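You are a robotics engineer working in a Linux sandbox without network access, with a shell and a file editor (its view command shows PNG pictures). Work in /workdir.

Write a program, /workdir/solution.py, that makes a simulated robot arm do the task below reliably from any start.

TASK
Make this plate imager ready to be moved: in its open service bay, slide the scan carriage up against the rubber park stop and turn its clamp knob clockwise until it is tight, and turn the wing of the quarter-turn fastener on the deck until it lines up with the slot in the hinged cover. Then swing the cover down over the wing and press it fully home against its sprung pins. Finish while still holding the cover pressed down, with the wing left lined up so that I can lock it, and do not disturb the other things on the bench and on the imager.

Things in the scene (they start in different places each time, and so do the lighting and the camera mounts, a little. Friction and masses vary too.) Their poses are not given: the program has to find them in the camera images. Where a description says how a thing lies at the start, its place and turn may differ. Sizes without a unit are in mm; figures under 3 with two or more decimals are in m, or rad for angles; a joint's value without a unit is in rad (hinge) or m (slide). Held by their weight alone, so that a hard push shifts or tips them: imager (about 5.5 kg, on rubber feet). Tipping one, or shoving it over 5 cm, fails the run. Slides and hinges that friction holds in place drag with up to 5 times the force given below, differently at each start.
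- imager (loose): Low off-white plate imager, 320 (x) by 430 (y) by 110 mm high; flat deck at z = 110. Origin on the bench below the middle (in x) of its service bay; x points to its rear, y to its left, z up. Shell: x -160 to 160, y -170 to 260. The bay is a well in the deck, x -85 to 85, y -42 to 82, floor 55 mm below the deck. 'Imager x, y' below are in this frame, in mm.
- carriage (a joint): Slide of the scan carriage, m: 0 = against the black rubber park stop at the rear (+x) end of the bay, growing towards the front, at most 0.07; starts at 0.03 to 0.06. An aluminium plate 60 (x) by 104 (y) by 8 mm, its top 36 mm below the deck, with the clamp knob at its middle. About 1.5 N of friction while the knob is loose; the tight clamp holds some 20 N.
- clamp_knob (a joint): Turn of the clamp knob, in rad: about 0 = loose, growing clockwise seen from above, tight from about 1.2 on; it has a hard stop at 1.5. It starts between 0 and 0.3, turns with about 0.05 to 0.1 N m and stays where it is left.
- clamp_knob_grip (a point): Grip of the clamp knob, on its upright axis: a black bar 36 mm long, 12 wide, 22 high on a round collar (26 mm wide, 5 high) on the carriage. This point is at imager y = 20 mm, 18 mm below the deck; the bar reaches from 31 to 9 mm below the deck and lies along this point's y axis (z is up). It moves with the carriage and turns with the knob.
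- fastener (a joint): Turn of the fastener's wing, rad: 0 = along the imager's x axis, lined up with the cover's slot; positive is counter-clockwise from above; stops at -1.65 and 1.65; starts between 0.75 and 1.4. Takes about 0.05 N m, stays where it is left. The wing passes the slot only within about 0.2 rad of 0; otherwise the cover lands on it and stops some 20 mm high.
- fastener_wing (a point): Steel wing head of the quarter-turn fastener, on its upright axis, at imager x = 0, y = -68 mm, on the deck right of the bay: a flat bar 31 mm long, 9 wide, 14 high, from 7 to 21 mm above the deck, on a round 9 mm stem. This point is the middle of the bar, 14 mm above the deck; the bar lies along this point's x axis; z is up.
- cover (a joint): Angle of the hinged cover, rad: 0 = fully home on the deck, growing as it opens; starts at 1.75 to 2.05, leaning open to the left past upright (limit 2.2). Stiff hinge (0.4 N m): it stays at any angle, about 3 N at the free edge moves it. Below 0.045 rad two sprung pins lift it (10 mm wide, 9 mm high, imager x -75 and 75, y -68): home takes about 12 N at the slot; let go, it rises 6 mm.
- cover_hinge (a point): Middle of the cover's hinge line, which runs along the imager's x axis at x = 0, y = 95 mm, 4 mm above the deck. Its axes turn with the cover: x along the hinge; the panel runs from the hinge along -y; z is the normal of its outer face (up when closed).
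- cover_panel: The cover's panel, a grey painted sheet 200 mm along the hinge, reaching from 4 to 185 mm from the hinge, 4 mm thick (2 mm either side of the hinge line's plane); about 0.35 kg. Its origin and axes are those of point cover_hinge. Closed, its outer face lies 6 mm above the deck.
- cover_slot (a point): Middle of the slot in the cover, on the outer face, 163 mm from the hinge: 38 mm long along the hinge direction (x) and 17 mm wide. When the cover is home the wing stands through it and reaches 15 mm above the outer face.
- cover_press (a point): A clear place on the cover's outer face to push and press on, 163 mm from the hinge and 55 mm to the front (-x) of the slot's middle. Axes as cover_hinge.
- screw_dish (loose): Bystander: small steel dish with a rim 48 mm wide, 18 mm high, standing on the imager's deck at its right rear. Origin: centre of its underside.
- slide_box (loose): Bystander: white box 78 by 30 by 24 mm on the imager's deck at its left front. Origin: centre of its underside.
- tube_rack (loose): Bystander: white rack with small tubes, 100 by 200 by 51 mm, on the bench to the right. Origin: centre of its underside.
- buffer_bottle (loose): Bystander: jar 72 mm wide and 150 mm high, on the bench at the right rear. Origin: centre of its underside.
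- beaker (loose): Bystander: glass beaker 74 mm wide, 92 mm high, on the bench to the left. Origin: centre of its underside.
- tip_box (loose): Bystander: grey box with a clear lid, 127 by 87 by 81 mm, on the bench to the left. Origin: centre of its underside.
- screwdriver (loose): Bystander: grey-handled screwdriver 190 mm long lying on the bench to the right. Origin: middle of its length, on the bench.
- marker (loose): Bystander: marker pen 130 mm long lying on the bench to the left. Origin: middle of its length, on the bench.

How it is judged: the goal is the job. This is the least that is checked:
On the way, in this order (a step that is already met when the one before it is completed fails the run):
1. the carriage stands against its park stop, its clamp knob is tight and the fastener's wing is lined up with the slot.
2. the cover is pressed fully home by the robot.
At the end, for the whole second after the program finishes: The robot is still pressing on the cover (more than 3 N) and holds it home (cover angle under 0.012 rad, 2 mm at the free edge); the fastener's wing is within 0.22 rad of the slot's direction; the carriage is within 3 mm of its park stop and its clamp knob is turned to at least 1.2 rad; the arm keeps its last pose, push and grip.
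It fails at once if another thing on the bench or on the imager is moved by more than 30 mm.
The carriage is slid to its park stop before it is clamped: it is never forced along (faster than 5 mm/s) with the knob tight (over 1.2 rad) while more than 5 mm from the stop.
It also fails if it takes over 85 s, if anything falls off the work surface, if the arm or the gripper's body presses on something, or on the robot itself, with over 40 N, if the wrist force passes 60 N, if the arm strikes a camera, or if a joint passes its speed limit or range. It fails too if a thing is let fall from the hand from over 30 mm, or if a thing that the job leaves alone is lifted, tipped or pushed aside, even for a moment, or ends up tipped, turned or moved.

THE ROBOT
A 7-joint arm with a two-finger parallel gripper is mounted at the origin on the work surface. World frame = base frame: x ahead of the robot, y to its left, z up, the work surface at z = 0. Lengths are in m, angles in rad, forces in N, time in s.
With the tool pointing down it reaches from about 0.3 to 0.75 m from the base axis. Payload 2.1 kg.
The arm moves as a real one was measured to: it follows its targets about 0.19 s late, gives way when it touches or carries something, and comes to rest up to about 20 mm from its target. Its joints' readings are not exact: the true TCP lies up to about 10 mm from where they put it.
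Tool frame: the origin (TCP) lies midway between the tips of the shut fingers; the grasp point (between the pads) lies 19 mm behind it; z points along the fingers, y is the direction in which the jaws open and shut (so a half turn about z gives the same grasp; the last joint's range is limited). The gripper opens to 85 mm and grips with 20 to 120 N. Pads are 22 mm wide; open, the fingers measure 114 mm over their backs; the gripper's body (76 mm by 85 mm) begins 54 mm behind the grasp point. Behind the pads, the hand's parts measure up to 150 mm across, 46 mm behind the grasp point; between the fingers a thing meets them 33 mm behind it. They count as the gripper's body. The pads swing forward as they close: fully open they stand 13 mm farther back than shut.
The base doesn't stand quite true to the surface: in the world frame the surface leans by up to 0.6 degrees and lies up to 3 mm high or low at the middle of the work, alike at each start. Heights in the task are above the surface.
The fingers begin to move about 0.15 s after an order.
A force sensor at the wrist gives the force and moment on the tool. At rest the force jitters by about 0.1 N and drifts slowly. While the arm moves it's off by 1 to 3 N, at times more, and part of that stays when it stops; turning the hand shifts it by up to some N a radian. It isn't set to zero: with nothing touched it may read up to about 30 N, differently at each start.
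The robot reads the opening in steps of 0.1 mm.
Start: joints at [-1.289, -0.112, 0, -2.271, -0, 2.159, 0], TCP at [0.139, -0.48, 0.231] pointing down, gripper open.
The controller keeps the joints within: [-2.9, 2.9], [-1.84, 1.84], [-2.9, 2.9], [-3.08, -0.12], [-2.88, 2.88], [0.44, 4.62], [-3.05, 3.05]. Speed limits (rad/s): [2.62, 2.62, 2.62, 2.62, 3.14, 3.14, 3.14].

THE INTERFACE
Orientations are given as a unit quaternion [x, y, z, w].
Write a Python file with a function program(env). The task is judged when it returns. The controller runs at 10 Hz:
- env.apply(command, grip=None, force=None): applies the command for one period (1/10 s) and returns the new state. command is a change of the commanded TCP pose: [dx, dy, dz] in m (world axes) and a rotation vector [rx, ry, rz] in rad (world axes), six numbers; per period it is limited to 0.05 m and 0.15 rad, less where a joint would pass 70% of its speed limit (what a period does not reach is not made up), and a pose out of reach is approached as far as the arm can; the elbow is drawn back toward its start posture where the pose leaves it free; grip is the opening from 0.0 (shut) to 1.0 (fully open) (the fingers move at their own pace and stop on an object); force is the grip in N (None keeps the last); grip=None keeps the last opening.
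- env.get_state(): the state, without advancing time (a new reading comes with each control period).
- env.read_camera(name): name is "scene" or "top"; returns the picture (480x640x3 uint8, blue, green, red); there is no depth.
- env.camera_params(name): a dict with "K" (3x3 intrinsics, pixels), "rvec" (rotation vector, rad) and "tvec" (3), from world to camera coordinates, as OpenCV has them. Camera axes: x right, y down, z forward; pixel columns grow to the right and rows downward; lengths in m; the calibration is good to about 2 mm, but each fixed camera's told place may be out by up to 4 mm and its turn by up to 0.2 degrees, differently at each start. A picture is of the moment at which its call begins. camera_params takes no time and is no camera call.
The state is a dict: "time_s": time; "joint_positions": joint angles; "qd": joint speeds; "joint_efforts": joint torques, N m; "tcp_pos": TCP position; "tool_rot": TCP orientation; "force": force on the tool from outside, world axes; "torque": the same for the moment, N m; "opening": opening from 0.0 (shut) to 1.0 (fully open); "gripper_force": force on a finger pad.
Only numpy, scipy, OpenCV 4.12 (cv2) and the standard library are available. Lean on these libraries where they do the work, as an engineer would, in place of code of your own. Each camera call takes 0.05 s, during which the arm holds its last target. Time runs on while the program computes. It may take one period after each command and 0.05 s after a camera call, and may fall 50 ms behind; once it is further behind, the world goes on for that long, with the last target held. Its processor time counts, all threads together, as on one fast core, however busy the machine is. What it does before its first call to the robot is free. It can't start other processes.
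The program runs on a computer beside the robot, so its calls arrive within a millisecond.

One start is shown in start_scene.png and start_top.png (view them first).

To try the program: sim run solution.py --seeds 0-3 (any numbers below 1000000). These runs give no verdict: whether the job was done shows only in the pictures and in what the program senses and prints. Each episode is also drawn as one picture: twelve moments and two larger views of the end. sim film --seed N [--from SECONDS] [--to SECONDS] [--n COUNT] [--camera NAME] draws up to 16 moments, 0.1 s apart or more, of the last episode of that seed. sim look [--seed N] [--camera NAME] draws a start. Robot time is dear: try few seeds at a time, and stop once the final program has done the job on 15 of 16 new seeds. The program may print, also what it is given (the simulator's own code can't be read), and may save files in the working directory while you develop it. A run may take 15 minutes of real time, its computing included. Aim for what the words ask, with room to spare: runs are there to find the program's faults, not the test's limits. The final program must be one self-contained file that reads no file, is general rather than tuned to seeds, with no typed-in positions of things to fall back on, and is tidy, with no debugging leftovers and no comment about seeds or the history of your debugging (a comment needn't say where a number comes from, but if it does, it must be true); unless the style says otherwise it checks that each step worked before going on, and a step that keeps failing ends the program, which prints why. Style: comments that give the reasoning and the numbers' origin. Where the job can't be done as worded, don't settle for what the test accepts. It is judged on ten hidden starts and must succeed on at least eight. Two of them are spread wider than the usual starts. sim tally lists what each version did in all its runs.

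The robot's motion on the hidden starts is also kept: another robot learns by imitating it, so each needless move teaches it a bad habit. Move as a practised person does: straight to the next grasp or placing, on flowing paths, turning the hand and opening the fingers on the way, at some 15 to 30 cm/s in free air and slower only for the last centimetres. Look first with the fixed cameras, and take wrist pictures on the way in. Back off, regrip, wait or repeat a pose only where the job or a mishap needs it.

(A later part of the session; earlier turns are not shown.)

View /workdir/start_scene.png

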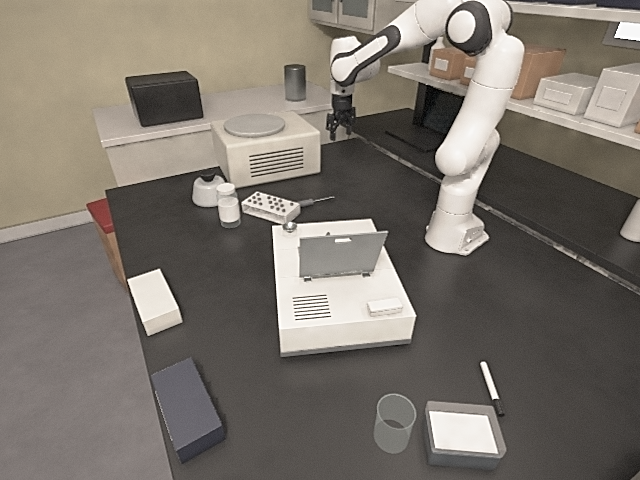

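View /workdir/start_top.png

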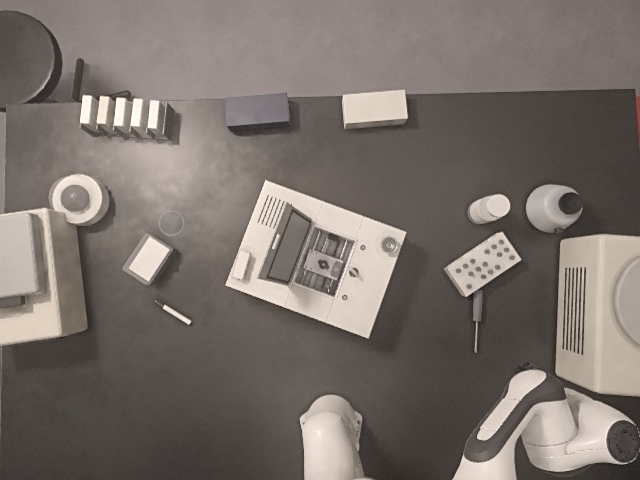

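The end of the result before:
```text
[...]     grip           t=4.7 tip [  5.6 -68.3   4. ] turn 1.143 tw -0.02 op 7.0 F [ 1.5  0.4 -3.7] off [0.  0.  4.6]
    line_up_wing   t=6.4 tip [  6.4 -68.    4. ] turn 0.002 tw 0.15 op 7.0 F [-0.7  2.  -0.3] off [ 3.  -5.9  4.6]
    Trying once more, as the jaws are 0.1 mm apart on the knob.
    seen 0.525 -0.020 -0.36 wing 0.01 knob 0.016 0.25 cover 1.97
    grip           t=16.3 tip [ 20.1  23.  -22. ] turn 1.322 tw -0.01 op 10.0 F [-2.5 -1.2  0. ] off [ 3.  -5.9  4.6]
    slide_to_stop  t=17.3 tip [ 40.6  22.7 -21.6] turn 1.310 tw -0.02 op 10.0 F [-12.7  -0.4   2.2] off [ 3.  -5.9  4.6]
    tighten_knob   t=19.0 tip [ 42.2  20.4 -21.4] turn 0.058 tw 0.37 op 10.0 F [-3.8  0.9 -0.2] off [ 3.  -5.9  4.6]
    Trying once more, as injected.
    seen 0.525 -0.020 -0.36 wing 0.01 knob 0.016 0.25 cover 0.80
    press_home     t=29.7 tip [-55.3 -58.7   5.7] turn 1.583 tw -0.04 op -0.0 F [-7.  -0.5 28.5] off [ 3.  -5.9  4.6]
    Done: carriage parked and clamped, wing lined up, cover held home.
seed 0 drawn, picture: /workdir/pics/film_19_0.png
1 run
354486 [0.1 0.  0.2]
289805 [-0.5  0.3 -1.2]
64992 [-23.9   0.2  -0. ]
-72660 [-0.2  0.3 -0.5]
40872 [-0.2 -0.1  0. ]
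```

```bash
cd /workdir; sed -i 's/\[.024,0,0\]/[.031,0,0]/; s/;self.down=g.*$//' fa.py; sim run fa.py --seeds 5; cat solution.py; awk 'length>110' solution.py
```

```text
seed 5: ran (19.42 s, 0.07 s of it while the program computed)
  peaks (forces smoothed over 0.04 s; joint_speed as a share of its limit): {'wrist_N': 27.86, 'joint_speed': 0.38}
  printed:
    key 238434
    seen 0.522 0.020 0.06 wing 1.05 knob 0.007 0.10 cover 1.76
    touch_deck     t=4.5 tip [  1.2 -67.4  -2. ] turn 1.058 tw -0.07 op 50.0 F [-4.   0.9  7.7] off [0.  0.  4.4]
    grip           t=5.1 tip [-15.7 -57.6   2. ] turn 1.048 tw -0.17 op 6.8 F [-1.4  3.3  1.3] off [0.  0.  4.4]
    line_up_wing   t=6.7 tip [ 17.3 -68.3   2.2] turn 0.001 tw -0.11 op 6.7 F [-0.4 -0.2  1.2] off [-24.9  -4.7   4.4]
    grip           t=9.3 tip [  5.9  20.8 -24.7] turn 1.483 tw -0.06 op 10.1 F [-2.1  0.4 -1.8] off [-24.9  -4.7   4.4]
    slide_to_stop  t=10.5 tip [ 38.9  20.4 -24.5] turn 1.478 tw 0.07 op 10.1 F [-14.    0.6   3.6] off [-24.9  -4.7   4.4]
    tighten_knob   t=12.4 tip [ 38.3  20.6 -24.3] turn 0.039 tw 0.37 op 10.1 F [-4.5  0.2  0.3] off [-24.9  -4.7   4.4]
    press_home     t=18.0 tip [-55.6 -63.2   5.9] turn 1.573 tw -0.01 op 0.0 F [-3.9  1.4 27.5] off [-24.9  -4.7   4.4]
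    Done: carriage parked and clamped, wing lined up, cover held home.
seed 5 drawn, picture: /workdir/pics/film_20_5.png
1 run
"""Make the plate imager ready to be moved.

Order of work, right to left as the hand arrives: line up the fastener's wing,
park and clamp the carriage, swing the cover shut and hold it home.

The fixed cameras give the imager's pose and the state of its parts. Camera and
arm may disagree by some 15 mm, more than the bay forgives, so the first job
doubles as a measurement: the fingertips find the deck beside the wing, and the
gripped wing shows where its axis is. Later targets are corrected by that.

Positions are in the imager's axes, in m, with z = 0 on the deck. A "turn" is
the direction of a bar, or of the gap between the jaws, counter-clockwise from
the imager's x axis.
"""
from collections import deque

import cv2
import numpy as np
from scipy.interpolate import BSpline
from scipy.ndimage import map_coordinates
from scipy.optimize import least_squares
from scipy.spatial.transform import Rotation

# The imager, from the task's description.
DECK_HEIGHT = 0.110
SHELL_X, SHELL_Y = (-0.160, 0.160), (-0.170, 0.260)
BAY_X, BAY_Y = (-0.085, 0.085), (-0.042, 0.082)
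WING = np.array([0.0, -0.068, 0.0])
WING_WIDTH, WING_TOP = 0.009, 0.021
KNOB_Y, KNOB_WIDTH, KNOB_TOP, COLLAR_TOP, PLATE_TOP = 0.020, 0.012, -0.009, -0.031, -0.036
KNOB_TIGHT, KNOB_STOP = 1.2, 1.5
HINGE_Y, HINGE_Z = 0.095, 0.004
COVER_HALF_WIDTH, COVER_LENGTH, COVER_FACE = 0.100, 0.185, 0.002
PRESS_X, PRESS_RADIUS = -0.055, 0.163
# The stop's face shows at x = 68 mm in the top camera; the carriage is 60 mm long.
PARK_X = 0.038

# The robot, from the task's description.
PERIOD = 0.1
MAX_OPENING = 0.085
PAD_HALF_WIDTH = 0.011
GRIP_FORCE = 70.0  # across a 22 mm pad this carries 1.5 N m; the knob drags with up to 0.5

X, Y, Z = np.eye(3)


class StepFailed(Exception):
    """A step did not have the effect it should have had."""


def about_z(angle):
    return Rotation.from_rotvec(angle * Z)


def grid(xs, ys, z=0.0):
    """Points of a level grid, shaped (len(xs), len(ys), 3)."""
    x, y = np.meshgrid(xs, ys, indexing="ij")
    return np.stack([x, y, np.full_like(x, z)], axis=-1)


def on_cover(x, radius, angle, out=0.0):
    """Point(s) `radius` from the hinge and `out` from the panel's middle plane."""
    return np.stack(np.broadcast_arrays(
        x,
        HINGE_Y - radius * np.cos(angle) + out * np.sin(angle),
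        HINGE_Z + radius * np.sin(angle) + out * np.cos(angle)), axis=-1)


class Frame:
    """The imager's frame, raised to its deck."""

    def __init__(self, x, y, yaw):
        self.pose = (x, y, yaw)
        self.origin = np.array([x, y, DECK_HEIGHT])
        self.rotation = about_z(yaw)
        self.axes = self.rotation.as_matrix()

    def to_world(self, points):
        return points @ self.axes.T + self.origin

    def from_world(self, points):
        return (points - self.origin) @ self.axes


# ---------------------------------------------------------------- seeing

class View:
    """One grey picture together with its camera's calibration."""

    def __init__(self, env, name):
        self.grey = cv2.cvtColor(env.read_camera(name), cv2.COLOR_BGR2GRAY).astype(np.float32)
        params = env.camera_params(name)
        rotation = Rotation.from_rotvec(np.ravel(params["rvec"])).as_matrix()
        self.matrix = params["K"] @ np.column_stack([rotation, np.ravel(params["tvec"])])

    def project(self, world):
        rays = world @ self.matrix[:, :3].T + self.matrix[:, 3]
        return rays[..., :2] / rays[..., 2:]

    def at_pixels(self, uv):
        return map_coordinates(self.grey, [uv[..., 1], uv[..., 0]], order=1, mode="nearest")

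    def at(self, world):
        return self.at_pixels(self.project(world))


def search_deck(view):
    """Rough pose: the best match of a bright deck with a dark bay on a dark bench."""
    cell = 0.008
    xs, ys = np.arange(0.05, 1.0, cell), np.arange(-0.65, 0.65, cell)
    plan = view.at(grid(xs, ys, DECK_HEIGHT))
    span = np.arange(-42, 43) * cell  # covers the farthest corner and a rim of bench

    def outside(points, x_range, y_range):
        return np.maximum(abs(points[..., 0] - np.mean(x_range)) - np.ptp(x_range) / 2,
                          abs(points[..., 1] - np.mean(y_range)) - np.ptp(y_range) / 2)

    matches = []
    for yaw in np.arange(-1.3, 1.31, 0.065):
        local = grid(span, span) @ about_z(yaw).as_matrix()
        shell = outside(local, SHELL_X, SHELL_Y)
        bay = outside(local, BAY_X, BAY_Y) < 0
        behind_cover = outside(local, (-0.12, 0.12), (BAY_Y[1], 0.22)) < 0
        deck = (shell < 0) & ~bay & ~behind_cover
        rim = (shell > 0) & (shell < 0.03)
        kernel = deck / deck.sum() - 0.7 * rim / rim.sum() - 0.3 * bay / bay.sum()
        _, score, _, (column, row) = cv2.minMaxLoc(
            cv2.filter2D(plan, -1, kernel, borderType=cv2.BORDER_REPLICATE))
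        matches.append((score, xs[row], ys[column], yaw))
    return Frame(*max(matches)[1:])


def find_imager(view):
    """Fit the deck's four edges, which fixes its turn far better than the small parts do."""
    frame = search_deck(view)
    along_x = np.arange(SHELL_X[0] + 0.01, SHELL_X[1], 0.01)
    along_y = np.arange(SHELL_Y[0] + 0.01, SHELL_Y[1], 0.01)
    sides = [(grid([SHELL_X[0]], along_y), -X), (grid([SHELL_X[1]], along_y), X),
             (grid(along_x, [SHELL_Y[0]]), -Y), (grid(along_x, [SHELL_Y[1]]), Y)]
    outline = np.vstack([side.reshape(-1, 3) for side, _ in sides])
    normals = np.vstack([np.tile(normal, (side.size // 3, 1)) for side, normal in sides])

    def misfit(guess, edges):
        # The scale is free because glare widens the bright deck a little.
        local = Frame(*guess[:3]).from_world(edges)
        return np.sum((local - outline * guess[3]) * normals, axis=1)

    for reach in (0.018, 0.006):
        steps = np.arange(-reach, reach, 0.0005)
        across = outline[:, None] + steps[:, None] * normals[:, None]
        half_pixel = 0.0015 * normals[:, None]
        drop = (view.at(frame.to_world(across - half_pixel))
                - view.at(frame.to_world(across + half_pixel)))
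        edges = frame.to_world(outline + steps[drop.argmax(axis=1), None] * normals)
        fit = least_squares(misfit, [*frame.pose, 1.0], args=(edges,), loss="cauchy", f_scale=0.001)
        frame = Frame(*fit.x[:3])
    if np.mean(abs(fit.fun) < 0.002) < 0.6:
        raise StepFailed("the imager's outline was not found in the top picture")
    return frame


def patch(half_x, half_y, z, count_x, count_y):
    return grid(np.linspace(-half_x, half_x, count_x),
                np.linspace(-half_y, half_y, count_y), z).reshape(-1, 3)


def best_match(view, frame, light, dark, centres, turns):
    """Centre and turn at which the `light` points most outshine the `dark`, and by how much."""
    centres = centres.reshape(-1, 1, 3)

    def brightness(points, turn):
        return view.at(frame.to_world(centres + about_z(turn).apply(points))).mean(axis=1)

    contrast = np.array([brightness(light, turn) - brightness(dark, turn) for turn in turns])
    i, j = np.unravel_index(contrast.argmax(), contrast.shape)
    return centres[j, 0], turns[i], contrast[i, j]


def find_wing(view, frame, limits):
    """Turn of the wing, which shows as a light bar across its dark round seat."""
    bar = patch(0.012, 0.0025, WING_TOP, 11, 3)
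    flank = patch(0.008, 0.001, WING_TOP / 2, 9, 2)
    flanks = np.vstack([flank + 0.0075 * Y, flank - 0.0075 * Y])
    near = np.linspace(-0.002, 0.002, 5)
    _, turn, contrast = best_match(view, frame, bar, flanks, WING + grid(near, near),
                                   np.arange(*limits, 0.03))
    if contrast < 20:
        raise StepFailed("the fastener's wing was not found in the top picture")
    return turn


def find_knob(view, frame, limits):
    """Centre and turn of the knob: a black bar and collar on the lighter carriage."""
    around = np.linspace(0, 2 * np.pi, 24, endpoint=False)
    ring = np.column_stack([np.cos(around), np.sin(around), np.zeros_like(around)])
    bar_end = patch(0.002, 0.004, KNOB_TOP, 3, 4)
    knob = np.vstack([0.010 * ring + COLLAR_TOP * Z, bar_end + 0.015 * X, bar_end - 0.015 * X])
    corner = patch(0.002, 0.002, PLATE_TOP, 2, 2)
    plate = np.vstack([0.023 * ring + PLATE_TOP * Z]
                      + [corner + [x, y, 0] for x in (-0.014, 0.014) for y in (-0.0115, 0.0115)])
    centres = grid(np.arange(PARK_X - 0.075, PARK_X, 0.001), KNOB_Y + np.array([-0.001, 0, 0.001]))
    centre, turn, contrast = best_match(view, frame, plate, knob, centres,
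                                        np.pi / 2 - np.arange(*limits, 0.05))
    if contrast < 20:
        raise StepFailed("the clamp knob was not found in the top picture")
    return centre, turn


def find_cover(views, frame, limits):
    """Angle at which the cover's three free edges lie on edges in both pictures.

    One picture alone can be misled by the deck's vent slits or by the deck's own edge.
    """
    radii = np.linspace(0.08, 0.18, 15)

    def edge_strength(view, edge):
        uv = view.project(frame.to_world(edge))
        du, dv = uv[-1] - uv[0]
        side = 1.5 * np.array([-dv, du]) / np.hypot(du, dv)
        # The root favours an edge that is there all along over a few strong spots.
        return np.sqrt(abs(view.at_pixels(uv + side) - view.at_pixels(uv - side))).sum()

    def support(angle):
        edges = [on_cover(np.linspace(-0.095, 0.095, 30), COVER_LENGTH, angle),
                 on_cover(COVER_HALF_WIDTH, radii, angle), on_cover(-COVER_HALF_WIDTH, radii, angle)]
        return sum(edge_strength(view, edge) for view in views for edge in edges)

    return max(np.arange(*limits, 0.01), key=support)


# ---------------------------------------------------------------- moving

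def flowing_path(corners, speed, end_speed=0.0):
    """Poses (x, y, z, turn), one per period, on a spline that rounds the given corners."""
    acceleration = 0.5  # m/s^2, along the path and in its bends
    turn_lever = speed / 1.2  # holds the turn rate to 1.2 rad/s; the controller allows 1.5
    corners = np.array(corners)
    degree = min(2, len(corners) - 1)
    knots = np.r_[[0] * degree, np.linspace(0, 1, len(corners) - degree + 1), [1] * degree]
    poses = BSpline(knots, corners, degree)(np.linspace(0, 1, 200))
    moves = np.diff(poses, axis=0) * [1, 1, 1, turn_lever]
    lengths = np.maximum(np.linalg.norm(moves, axis=1), 1e-9)
    bends = np.linalg.norm(np.diff(moves / lengths[:, None], axis=0), axis=1) / lengths[1:]
    speeds = np.r_[0.0, np.sqrt(acceleration / np.maximum(bends, 1e-6)), end_speed]
    speeds = np.minimum(speeds, speed)
    # No point may be faster than it can be reached from, or braked to, any other.
    distance = np.r_[0, np.cumsum(lengths)]
    speeds = np.sqrt(np.min(speeds ** 2 + 2 * acceleration * abs(distance[:, None] - distance), axis=1))
    times = np.r_[0, np.cumsum(2 * lengths / (speeds[1:] + speeds[:-1]))]
    ticks = np.linspace(0, times[-1], max(1, round(times[-1] / PERIOD)) + 1)[1:]
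    return np.column_stack([np.interp(ticks, times, column) for column in poses.T])


class Arm:
    """Position and force control in the imager's frame, with the tool pointing down.

    The arm acts as a soft spring (about 0.5 N/mm, measured) with sticky joints. Its command
    is therefore the wanted pose plus a trim, which integrates the pose error or, on chosen
    axes, the force error.
    """

    # Gains per period, kept low for an arm that answers two periods late.
    PROPORTIONAL, INTEGRAL = 0.5, 0.25
    FORCE_GAIN = 0.0005    # m/N; with the spring above, the same loop gain as INTEGRAL
    FORCE_ERROR_CAP = 11.0  # N; an unopposed push then advances at 5.5 cm/s

    def __init__(self, env, frame):
        self.env, self.frame = env, frame
        self.state = env.get_state()
        # The job needs turns from 0 to 90 degrees. On an imager turned far to the left those
        # would run the last joint out of range, so the hand is then used half a turn round.
        x, y, yaw = frame.pose
        half_turn = np.pi if yaw - np.arctan2(y, x) > 1.0 else 0.0
        self.down = about_z(half_turn) * Rotation.from_rotvec(np.pi * X)
        self.command = (self.position, self.rotation)
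        self.force_zero, self.torque_zero = self.state["force"], self.state["torque"]
        self.unload()

    @property
    def position(self):
        return self.frame.from_world(self.state["tcp_pos"])

    @property
    def rotation(self):
        return self.frame.rotation.inv() * Rotation.from_quat(self.state["tool_rot"])

    @property
    def turn(self):
        gap = (self.rotation * self.down.inv()).apply(X)
        return np.arctan2(gap[1], gap[0])

    @property
    def pose(self):
        return np.r_[self.position, self.turn]

    @property
    def goal(self):
        return self.wanted[-1].copy()

    @property
    def force(self):
        return (self.state["force"] - self.force_zero) @ self.frame.axes

    @property
    def twist(self):
        """Moment on the tool about the vertical, positive when it resists a clockwise turn."""
        return (self.state["torque"] - self.torque_zero)[2]

    @property
    def opening(self):
        return self.state["opening"] * MAX_OPENING

    def tare(self, share=1.0):
        """Take the present reading as 'nothing touched'; a share below 1 averages over calls."""
        self.force_zero = self.force_zero + share * (self.state["force"] - self.force_zero)
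        self.torque_zero = self.torque_zero + share * (self.state["torque"] - self.torque_zero)

    def unload(self):
        """Want the present pose and drop all push, so that nothing springs when let go."""
        self.wanted = deque([self.pose] * 3, maxlen=3)
        self.trim, self.rotation_trim = np.zeros(3), np.zeros(3)

    def orientation(self, pose):
        """Tool down, but with its tip leaning outward where the arm could not reach otherwise."""
        x, y, z = self.frame.to_world(pose[:3])
        radius = np.hypot(x, y)
        # Shoulder to wrist, for a shoulder 333 mm high and a wrist 88 mm behind and
        # 280 mm above the TCP. The stretched arm spans 720 mm.
        stretch = np.hypot(radius - 0.088, z + 0.280 - 0.333)
        lean = np.clip((stretch - 0.685) / 0.25, 0.0, 0.5)
        axis = np.array([y, -x, 0.0]) @ self.frame.axes / radius
        return Rotation.from_rotvec(lean * axis) * about_z(pose[3]) * self.down

    def step(self, pose=None, opening=None, push=(None, None, None)):
        """One period toward `pose`; an axis with a number in `push` exerts that force instead."""
        due = self.wanted[0]  # asked for two periods ago, so due now
        error = due[:3] - self.position
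        for axis, force in enumerate(push):
            if force is not None:
                error[axis] = 0.0
                self.trim[axis] += self.FORCE_GAIN * np.clip(
                    force + self.force[axis], -self.FORCE_ERROR_CAP, self.FORCE_ERROR_CAP)
        self.trim += self.INTEGRAL * error
        self.rotation_trim += self.INTEGRAL * (self.orientation(due) * self.rotation.inv()).as_rotvec()

        pose = self.goal if pose is None else np.array(pose)
        self.wanted.append(pose)
        position = pose[:3] + self.trim + self.PROPORTIONAL * error
        rotation = Rotation.from_rotvec(self.rotation_trim) * self.orientation(pose)
        change = [position - self.command[0], (rotation * self.command[1].inv()).as_rotvec()]
        self.command = (position, rotation)
        self.state = self.env.apply(np.ravel(self.frame.rotation.apply(change)), force=GRIP_FORCE,
                                    grip=None if opening is None else opening / MAX_OPENING)

    def follow(self, poses, limit=20.0, **orders):
        """Run along a path, giving up if it meets more than `limit` N."""
        for pose in poses:
            self.step(pose, **orders)
            if np.linalg.norm(self.force) > limit:
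                raise StepFailed("the hand met something in its way")


# ---------------------------------------------------------------- the job

YIELD = (0.0, 0.0, 0.0)  # go where a gripped part leads
WIDE = 0.050             # leaves some 20 mm on either side of the wing or the knob
SQUARE = np.pi / 2       # jaws along the hinge: the hand's narrow side faces the cover


class Job:
    def __init__(self, env):
        self.env = env
        self.mishap = False
        top = View(env, "top")
        self.frame = find_imager(top)
        self.read_parts(top)
        self.arm = Arm(env, self.frame)
        self.offset = np.zeros(3)  # where the arm's readings put a point, less where it was seen

    def read_parts(self, top):
        """Search the parts' starting ranges, with a margin, or after a mishap wherever a try may leave them."""
        if self.mishap:
            cover, wing, knob = (0.0, 2.2), (-0.5, 1.65), (0.0, KNOB_STOP)
        else:
            cover, wing, knob = (1.65, 2.2), (0.6, 1.55), (0.0, 0.45)
        self.cover_angle = find_cover((top, View(self.env, "scene")), self.frame, cover)
        if self.cover_angle > 1.5:  # a lowered cover hides the other two
            self.wing_turn = find_wing(top, self.frame, wing)
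            self.knob, self.knob_turn = find_knob(top, self.frame, knob)

    def pose(self, point, turn):
        return np.r_[point + self.offset, turn]

    @property
    def fingertips(self):
        return self.arm.position - self.offset

    def check_grip(self, width, name):
        # At this grip force the reading is 2 mm under the bar's width. A bar held askew
        # reads wider, so a right reading also shows that the bar lies along the pads.
        if abs(self.arm.opening + 0.002 - width) > 0.0025:
            raise StepFailed(f"the jaws are {self.arm.opening * 1000:.1f} mm apart on the {name}")

    def grip(self, width, name):
        """Close on a bar, letting it draw the hand onto its middle plane."""
        arm = self.arm
        arm.step(opening=0.0)
        arm.tare()  # the arm has all but stopped and the fingers have yet to move
        for _ in range(15):
            arm.step(push=(0.0, 0.0, None))
            if arm.state["gripper_force"] > 0.8 * GRIP_FORCE:
                break
        self.check_grip(width, name)

    def release(self, opening):
        """Let go; the fingers are free before the slower arm starts on its next path."""
        self.arm.unload()
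        self.arm.step(opening=opening)

    def touch_deck(self):
        """Sink gently until the open fingertips stand on the deck, and note its height."""
        arm = self.arm
        arm.tare()
        for _ in range(25):
            height = arm.position[2]
            arm.step(push=(None, None, -8.0))  # 4 cm/s until something resists
            if height - arm.position[2] > 0.0015:
                arm.tare(0.3)  # still sinking, so whatever the sensor reads is its own error
            elif arm.force[2] > 4.0:
                # The open tips stand behind the TCP: 2 mm at WIDE (measured), 13 mm fully open.
                deck = arm.position[2] + np.interp(arm.opening, (WIDE, MAX_OPENING), (0.002, 0.013))
                if deck > 0.017:  # more than the arm's, the base's and the lean's errors together
                    raise StepFailed("a finger came down on the wing")
                self.offset[2] = deck
                return
        raise StepFailed("the fingertips did not find the deck")

    def line_up_wing(self):
        arm = self.arm
        corners = [arm.goal] + [self.pose(WING + z * Z, self.wing_turn) for z in (0.11, 0.020)]
        # A second try opens fully, in case the first one missed the wing sideways.
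        arm.follow(flowing_path(corners, 0.3, end_speed=0.03), opening=MAX_OPENING if self.mishap else WIDE)
        self.touch_deck()

        # Rise off the deck before closing, as the tips swing forward. The wing's bar starts
        # 7 mm up; a trim of 5 mm overcomes the joints' stiction at once.
        arm.unload()
        arm.trim[2] = 0.005
        for _ in range(8):
            arm.step(self.pose(WING + 0.004 * Z, self.wing_turn))
            if self.fingertips[2] > -0.002:
                break
        self.grip(WING_WIDTH, "wing")

        held = []
        lined_up = np.r_[arm.goal[:3], 0.0]
        for pose in [*flowing_path([arm.goal, lined_up], 0.2), *[lined_up] * 10]:
            arm.follow([pose], push=YIELD)
            held.append(arm.pose)
            if arm.turn < 0.025:
                break
        self.check_grip(WING_WIDTH, "wing")
        if abs(arm.turn) > 0.06:
            raise StepFailed(f"the wing stopped {arm.turn:.2f} rad off the slot's direction")

        # At every turn the jaws' middle plane passed through the wing's axis, which locates
        # that axis in the arm's own readings. rcond drops a direction too little turned to tell.
        held = np.array(held)
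        normals = np.column_stack([-np.sin(held[:, 3]), np.cos(held[:, 3])])
        gaps = np.sum(normals * (held[:, :2] - WING[:2]), axis=1)
        self.offset[:2] = np.linalg.lstsq(normals, gaps, rcond=0.1)[0]
        self.release(WIDE)

    def park_and_clamp(self):
        arm = self.arm
        start = arm.goal
        hop = 0.042  # clears the wing by 20 mm
        # 21 mm down the pads hold 12 mm of the bar and stay 10 mm above its collar.
        corners = [start, np.r_[start[:2], max(start[2], self.offset[2] + hop), start[3]],
                   self.pose(self.knob + hop * Z, self.knob_turn),
                   self.pose(self.knob - 0.021 * Z, self.knob_turn)]
        arm.follow(flowing_path(corners, 0.2), opening=WIDE)
        arm.step()  # the lagging arm is still on its way down
        self.grip(KNOB_WIDTH, "knob")
        self.slide_to_stop()
        self.tighten_knob()
        self.release(0.030)

    def at_park_stop(self):
        """Whether the gripped knob is as far to the rear as it can be, within the offset's error."""
        return self.fingertips[0] > PARK_X - 0.006

    def slide_to_stop(self):
        """Push to the rear until the carriage stands still under more than its 7.5 N of drag."""
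        arm = self.arm
        for _ in range(50):
            before = arm.position[0]
            arm.step(push=(18.0, 0.0, 0.0))
            if arm.force[0] < -12.0 and arm.position[0] - before < 0.0005:
                if self.at_park_stop():
                    return
        raise StepFailed(f"the carriage stuck {(PARK_X - self.fingertips[0]) * 1000:.0f} mm from its stop")

    def tighten_knob(self):
        """Turn clockwise until the knob's end stop is felt, leaning on the park stop meanwhile."""
        arm = self.arm
        lean_on_stop = (5.0, 0.0, 0.0)
        at_stop = np.r_[arm.goal[:3], np.pi / 2 - KNOB_STOP]
        arm.follow(flowing_path([arm.goal, at_stop], 0.2, end_speed=0.03), limit=30.0, push=lean_on_stop)
        drag = arm.twist
        for _ in range(6):
            arm.step(arm.goal - [0, 0, 0, 0.018], push=lean_on_stop)
            if arm.twist > drag + 0.2:
                break
        self.check_grip(KNOB_WIDTH, "knob")
        if np.pi / 2 - arm.turn < KNOB_TIGHT + 0.15:
            raise StepFailed(f"the knob turned only to {np.pi / 2 - arm.turn:.2f} rad")
        if not self.at_park_stop():
            raise StepFailed("the carriage left its stop while being clamped")

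    def pushing_pose(self, angle):
        """Shut fingertips on the cover's outer face, some 25 mm from its free edge.

        On the sloping cover they touch with their right-hand edge, at home with their middle.
        """
        radius = PRESS_RADIUS - 0.003 - 0.004 * angle  # a deeper hold where a drag could lift them off
        contact = on_cover(PRESS_X, radius, angle, COVER_FACE)
        return self.pose(contact + PAD_HALF_WIDTH * min(1.0, 0.2 + angle) * Y, SQUARE)

    def close_cover(self):
        arm = self.arm
        start = arm.goal
        edge = on_cover(PRESS_X, COVER_LENGTH, self.cover_angle)
        if self.cover_angle > 1.4:
            # Straight up out of the bay, over the free edge and down 25 mm behind it.
            behind = edge + (PAD_HALF_WIDTH + 0.025) * Y
            lead_in = [start + [0, 0, 0.05, 0],
                       self.pose(np.array([-0.01, 0.06, edge[2] + 0.03]), SQUARE),
                       self.pose(behind + 0.030 * Z, SQUARE), self.pose(behind - 0.025 * Z, SQUARE)]
        else:
            # Left part way down by an earlier try, it can be reached from above.
            lead_in = [self.pushing_pose(self.cover_angle + 0.2) + [0, 0, z, 0] for z in (0.06, 0.0)]
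        # The swing ends just above the pins; the last 10 mm are pressed by feel.
        angles = np.linspace(max(self.cover_angle - 0.1, 0.08), 0.07, 10)
        swing = [self.pushing_pose(angle) for angle in angles]
        path = flowing_path([start, *lead_in, *swing], 0.22, end_speed=0.04)
        out_of_bay = np.argmax(path[:, 2] > self.offset[2] + 0.04)
        summit = path[:, 2].argmax()
        arm.follow(path[:out_of_bay])
        for pose in path[out_of_bay:summit]:
            arm.follow([pose], opening=0.0)
            arm.tare(0.2)  # turning the hand shifts the sensor's zero
        arm.follow(path[summit:], limit=30.0, opening=0.0)
        self.press_home()

    def press_home(self):
        """Press until more force no longer lowers the cover, and stay that way.

        Home takes 12 N, or about 22 N with the hinge at five times its drag. 30 N leaves
        room above that and below the 40 N allowed.
        """
        arm = self.arm
        heights = deque(maxlen=4)
        for _ in range(40):
            arm.step(push=(0.0, 0.0, -30.0))
            heights.append(self.fingertips[2])
            if arm.force[2] > 27.0 and np.ptp(heights) < 0.0003:
                # The outer face is then 6 mm above the deck; on its pins 12, on the wing 26.
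                if abs(heights[-1] - (HINGE_Z + COVER_FACE)) < 0.0035:
                    return
                break
        raise StepFailed(f"the press ended {heights[-1] * 1000:.0f} mm above the deck, not 6")

    def look_again(self):
        """After a mishap: let go, rise above the cover, clear the top camera's view and look."""
        arm = self.arm
        self.release(0.030)
        self.mishap = True
        start = arm.goal
        height = HINGE_Z + COVER_LENGTH + 0.04
        risen = np.r_[start[:2], height, start[3]]
        aside = np.array([-0.05, SHELL_Y[0] - 0.08, height, start[3]])
        # The doubled corner keeps the rise upright all the way.
        arm.follow([*flowing_path([start, risen, risen, aside], 0.25), aside, aside], limit=40.0)
        arm.tare()
        self.read_parts(View(self.env, "top"))

    def run(self):
        for step in (self.line_up_wing, self.park_and_clamp, self.close_cover):
            try:
                step()
            except StepFailed as reason:
                print(f"Trying once more, as {reason}.")
                self.look_again()
                step()


def program(env):
    job = None
    try:
        job = Job(env)
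        job.run()
        print("Done: carriage parked and clamped, wing lined up, cover held home.")
    except StepFailed as reason:
        print(f"Stopped: {reason}.")
        if job is not None:
            job.arm.unload()
            job.arm.step()
        """Search the parts' starting ranges, with a margin, or after a mishap wherever a try may leave them."""
```

```bash
cd /workdir; cat > edit.py <<'E'
s=open('solution.py').read()
def rep(a,b):
    global s
    assert s.count(a)==1,a
    s=s.replace(a,b)
rep('''"""Search the parts' starting ranges, with a margin, or after a mishap wherever a try may leave them."""''','''"""Search the parts' starting ranges with a margin; after a mishap, all they may be left at."""''')
rep('''GRIP_FORCE = 70.0  # across''','''
GRIP_FORCE = 70.0  # N; across''')
rep("room above that and below the 40 N allowed.","room above that, and is half the wrist's limit.")
rep('''            if arm.force[0] < -12.0 and arm.position[0] - before < 0.0005:
                if self.at_park_stop():
                    return
''','''            if arm.force[0] < -12.0 and arm.position[0] - before < 0.0005 and self.at_park_stop():
                return
''')
rep('''        drag = arm.twist
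''','''        # The arm lags and the pads give, so creep on by up to 0.1 rad until the moment jumps.
        drag = arm.twist
''')
rep('''    if contrast < 20:
        raise StepFailed("the fastener's''','''    if contrast < LEAST_CONTRAST:
        raise StepFailed("the fastener's''')
rep('if contrast < 20:','if contrast < LEAST_CONTRAST:')
rep('''seeing

''','''seeing

LEAST_CONTRAST = 20  # grey levels; the wing and the knob normally show 70 or more


''')
rep('''    def line_up_wing(self):
''','''    def line_up_wing(self):
        """Grip the wing and turn it to the slot's direction, measuring the offset on the way."""
''')
rep('''    def park_and_clamp(self):
''','''    def park_and_clamp(self):
        """Hop over to the knob; one grip on it serves both the slide and the turn."""
''')
rep('''    def close_cover(self):
''','''    def close_cover(self):
        """Reach behind the cover and push it round its hinge with shut fingers, in one sweep."""
''')
rep('''class Job:
''','''class Job:
    """The three steps, each checked by feel and given one more try after a fresh look."""

''')
open('solution.py','w').write(s)
E
python3 edit.py
{ cat dev.py; cat <<'E'
def HOOK(g):
    J=g['Job'];td=J.touch_deck
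    def t(self):
        if not self.mishap: raise g['StepFailed']('injected')
        td(self)
    J.touch_deck=t
E
} > fa.py; sim run fa.py --seeds 7; sim run solution.py --seeds 100-103
```

```text
seed 7: ran (25.81 s, 0.16 s of it while the program computed)
  peaks (forces smoothed over 0.04 s; joint_speed as a share of its limit): {'wrist_N': 28.07, 'joint_speed': 0.38}
  printed:
    key 258749
    seen 0.561 -0.019 0.12 wing 1.38 knob -0.009 0.00 cover 1.95
    Trying once more, as injected.
    seen 0.561 -0.019 0.12 wing 1.39 knob -0.009 0.00 cover 1.96
    touch_deck     t=9.4 tip [ -0.2 -67.6 -13. ] turn 1.385 tw 0.03 op 85.0 F [-4.   1.   6.5] off [0.  0.  5.9]
    grip           t=10.5 tip [  4.8 -70.8   7.7] turn 1.387 tw -0.15 op 6.9 F [-0.7  0.6  4.1] off [0.  0.  5.9]
    line_up_wing   t=12.4 tip [  2.2 -67.9   8. ] turn 0.002 tw 0.04 op 6.9 F [ 0.3 -0.7 -0.1] off [ 4.3 -4.7  5.9]
    grip           t=15.0 tip [ -8.3  20.7 -24. ] turn 1.584 tw -0.47 op 10.0 F [-0.4  0.5 -0.3] off [ 4.3 -4.7  5.9]
    slide_to_stop  t=16.7 tip [ 40.5  20.1 -23.5] turn 1.572 tw -0.16 op 10.0 F [-14.5   0.3   2.8] off [ 4.3 -4.7  5.9]
    tighten_knob   t=18.7 tip [ 40.3  20.1 -23.2] turn 0.037 tw 0.38 op 10.0 F [-5.2 -0.3  0.1] off [ 4.3 -4.7  5.9]
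    press_home     t=24.4 tip [-56.5 -65.7   5. ] turn 1.571 tw 0.10 op 0.0 F [-5.5  1.8 27. ] off [ 4.3 -4.7  5.9]
    Done: carriage parked and clamped, wing lined up, cover held home.
seed 7 drawn, picture: /workdir/pics/film_21_7.png
1 run
seed 100: ran (20.27 s, 0.07 s of it while the program computed)
  peaks (forces smoothed over 0.04 s; joint_speed as a share of its limit): {'wrist_N': 27.97, 'joint_speed': 0.39}
  printed:
    Done: carriage parked and clamped, wing lined up, cover held home.
seed 101: ran (18.98 s, 0.08 s of it while the program computed)
  peaks (forces smoothed over 0.04 s; joint_speed as a share of its limit): {'wrist_N': 28.12, 'joint_speed': 0.36}
  printed:
    Done: carriage parked and clamped, wing lined up, cover held home.
seed 102: ran (19.67 s, 0.07 s of it while the program computed)
  peaks (forces smoothed over 0.04 s; joint_speed as a share of its limit): {'wrist_N': 27.8, 'joint_speed': 0.38}
  printed:
    Done: carriage parked and clamped, wing lined up, cover held home.
seed 103: ran (19.67 s, 0.07 s of it while the program computed)
  peaks (forces smoothed over 0.04 s; joint_speed as a share of its limit): {'wrist_N': 28.25, 'joint_speed': 0.38}
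  printed:
    Done: carriage parked and clamped, wing lined up, cover held home.
seed 100 drawn, picture: /workdir/pics/film_25_100.png
seed 101 drawn, picture: /workdir/pics/film_25_101.png
seed 102 drawn, picture: /workdir/pics/film_25_102.png
seed 103 drawn, picture: /workdir/pics/film_25_103.png
4 run
```

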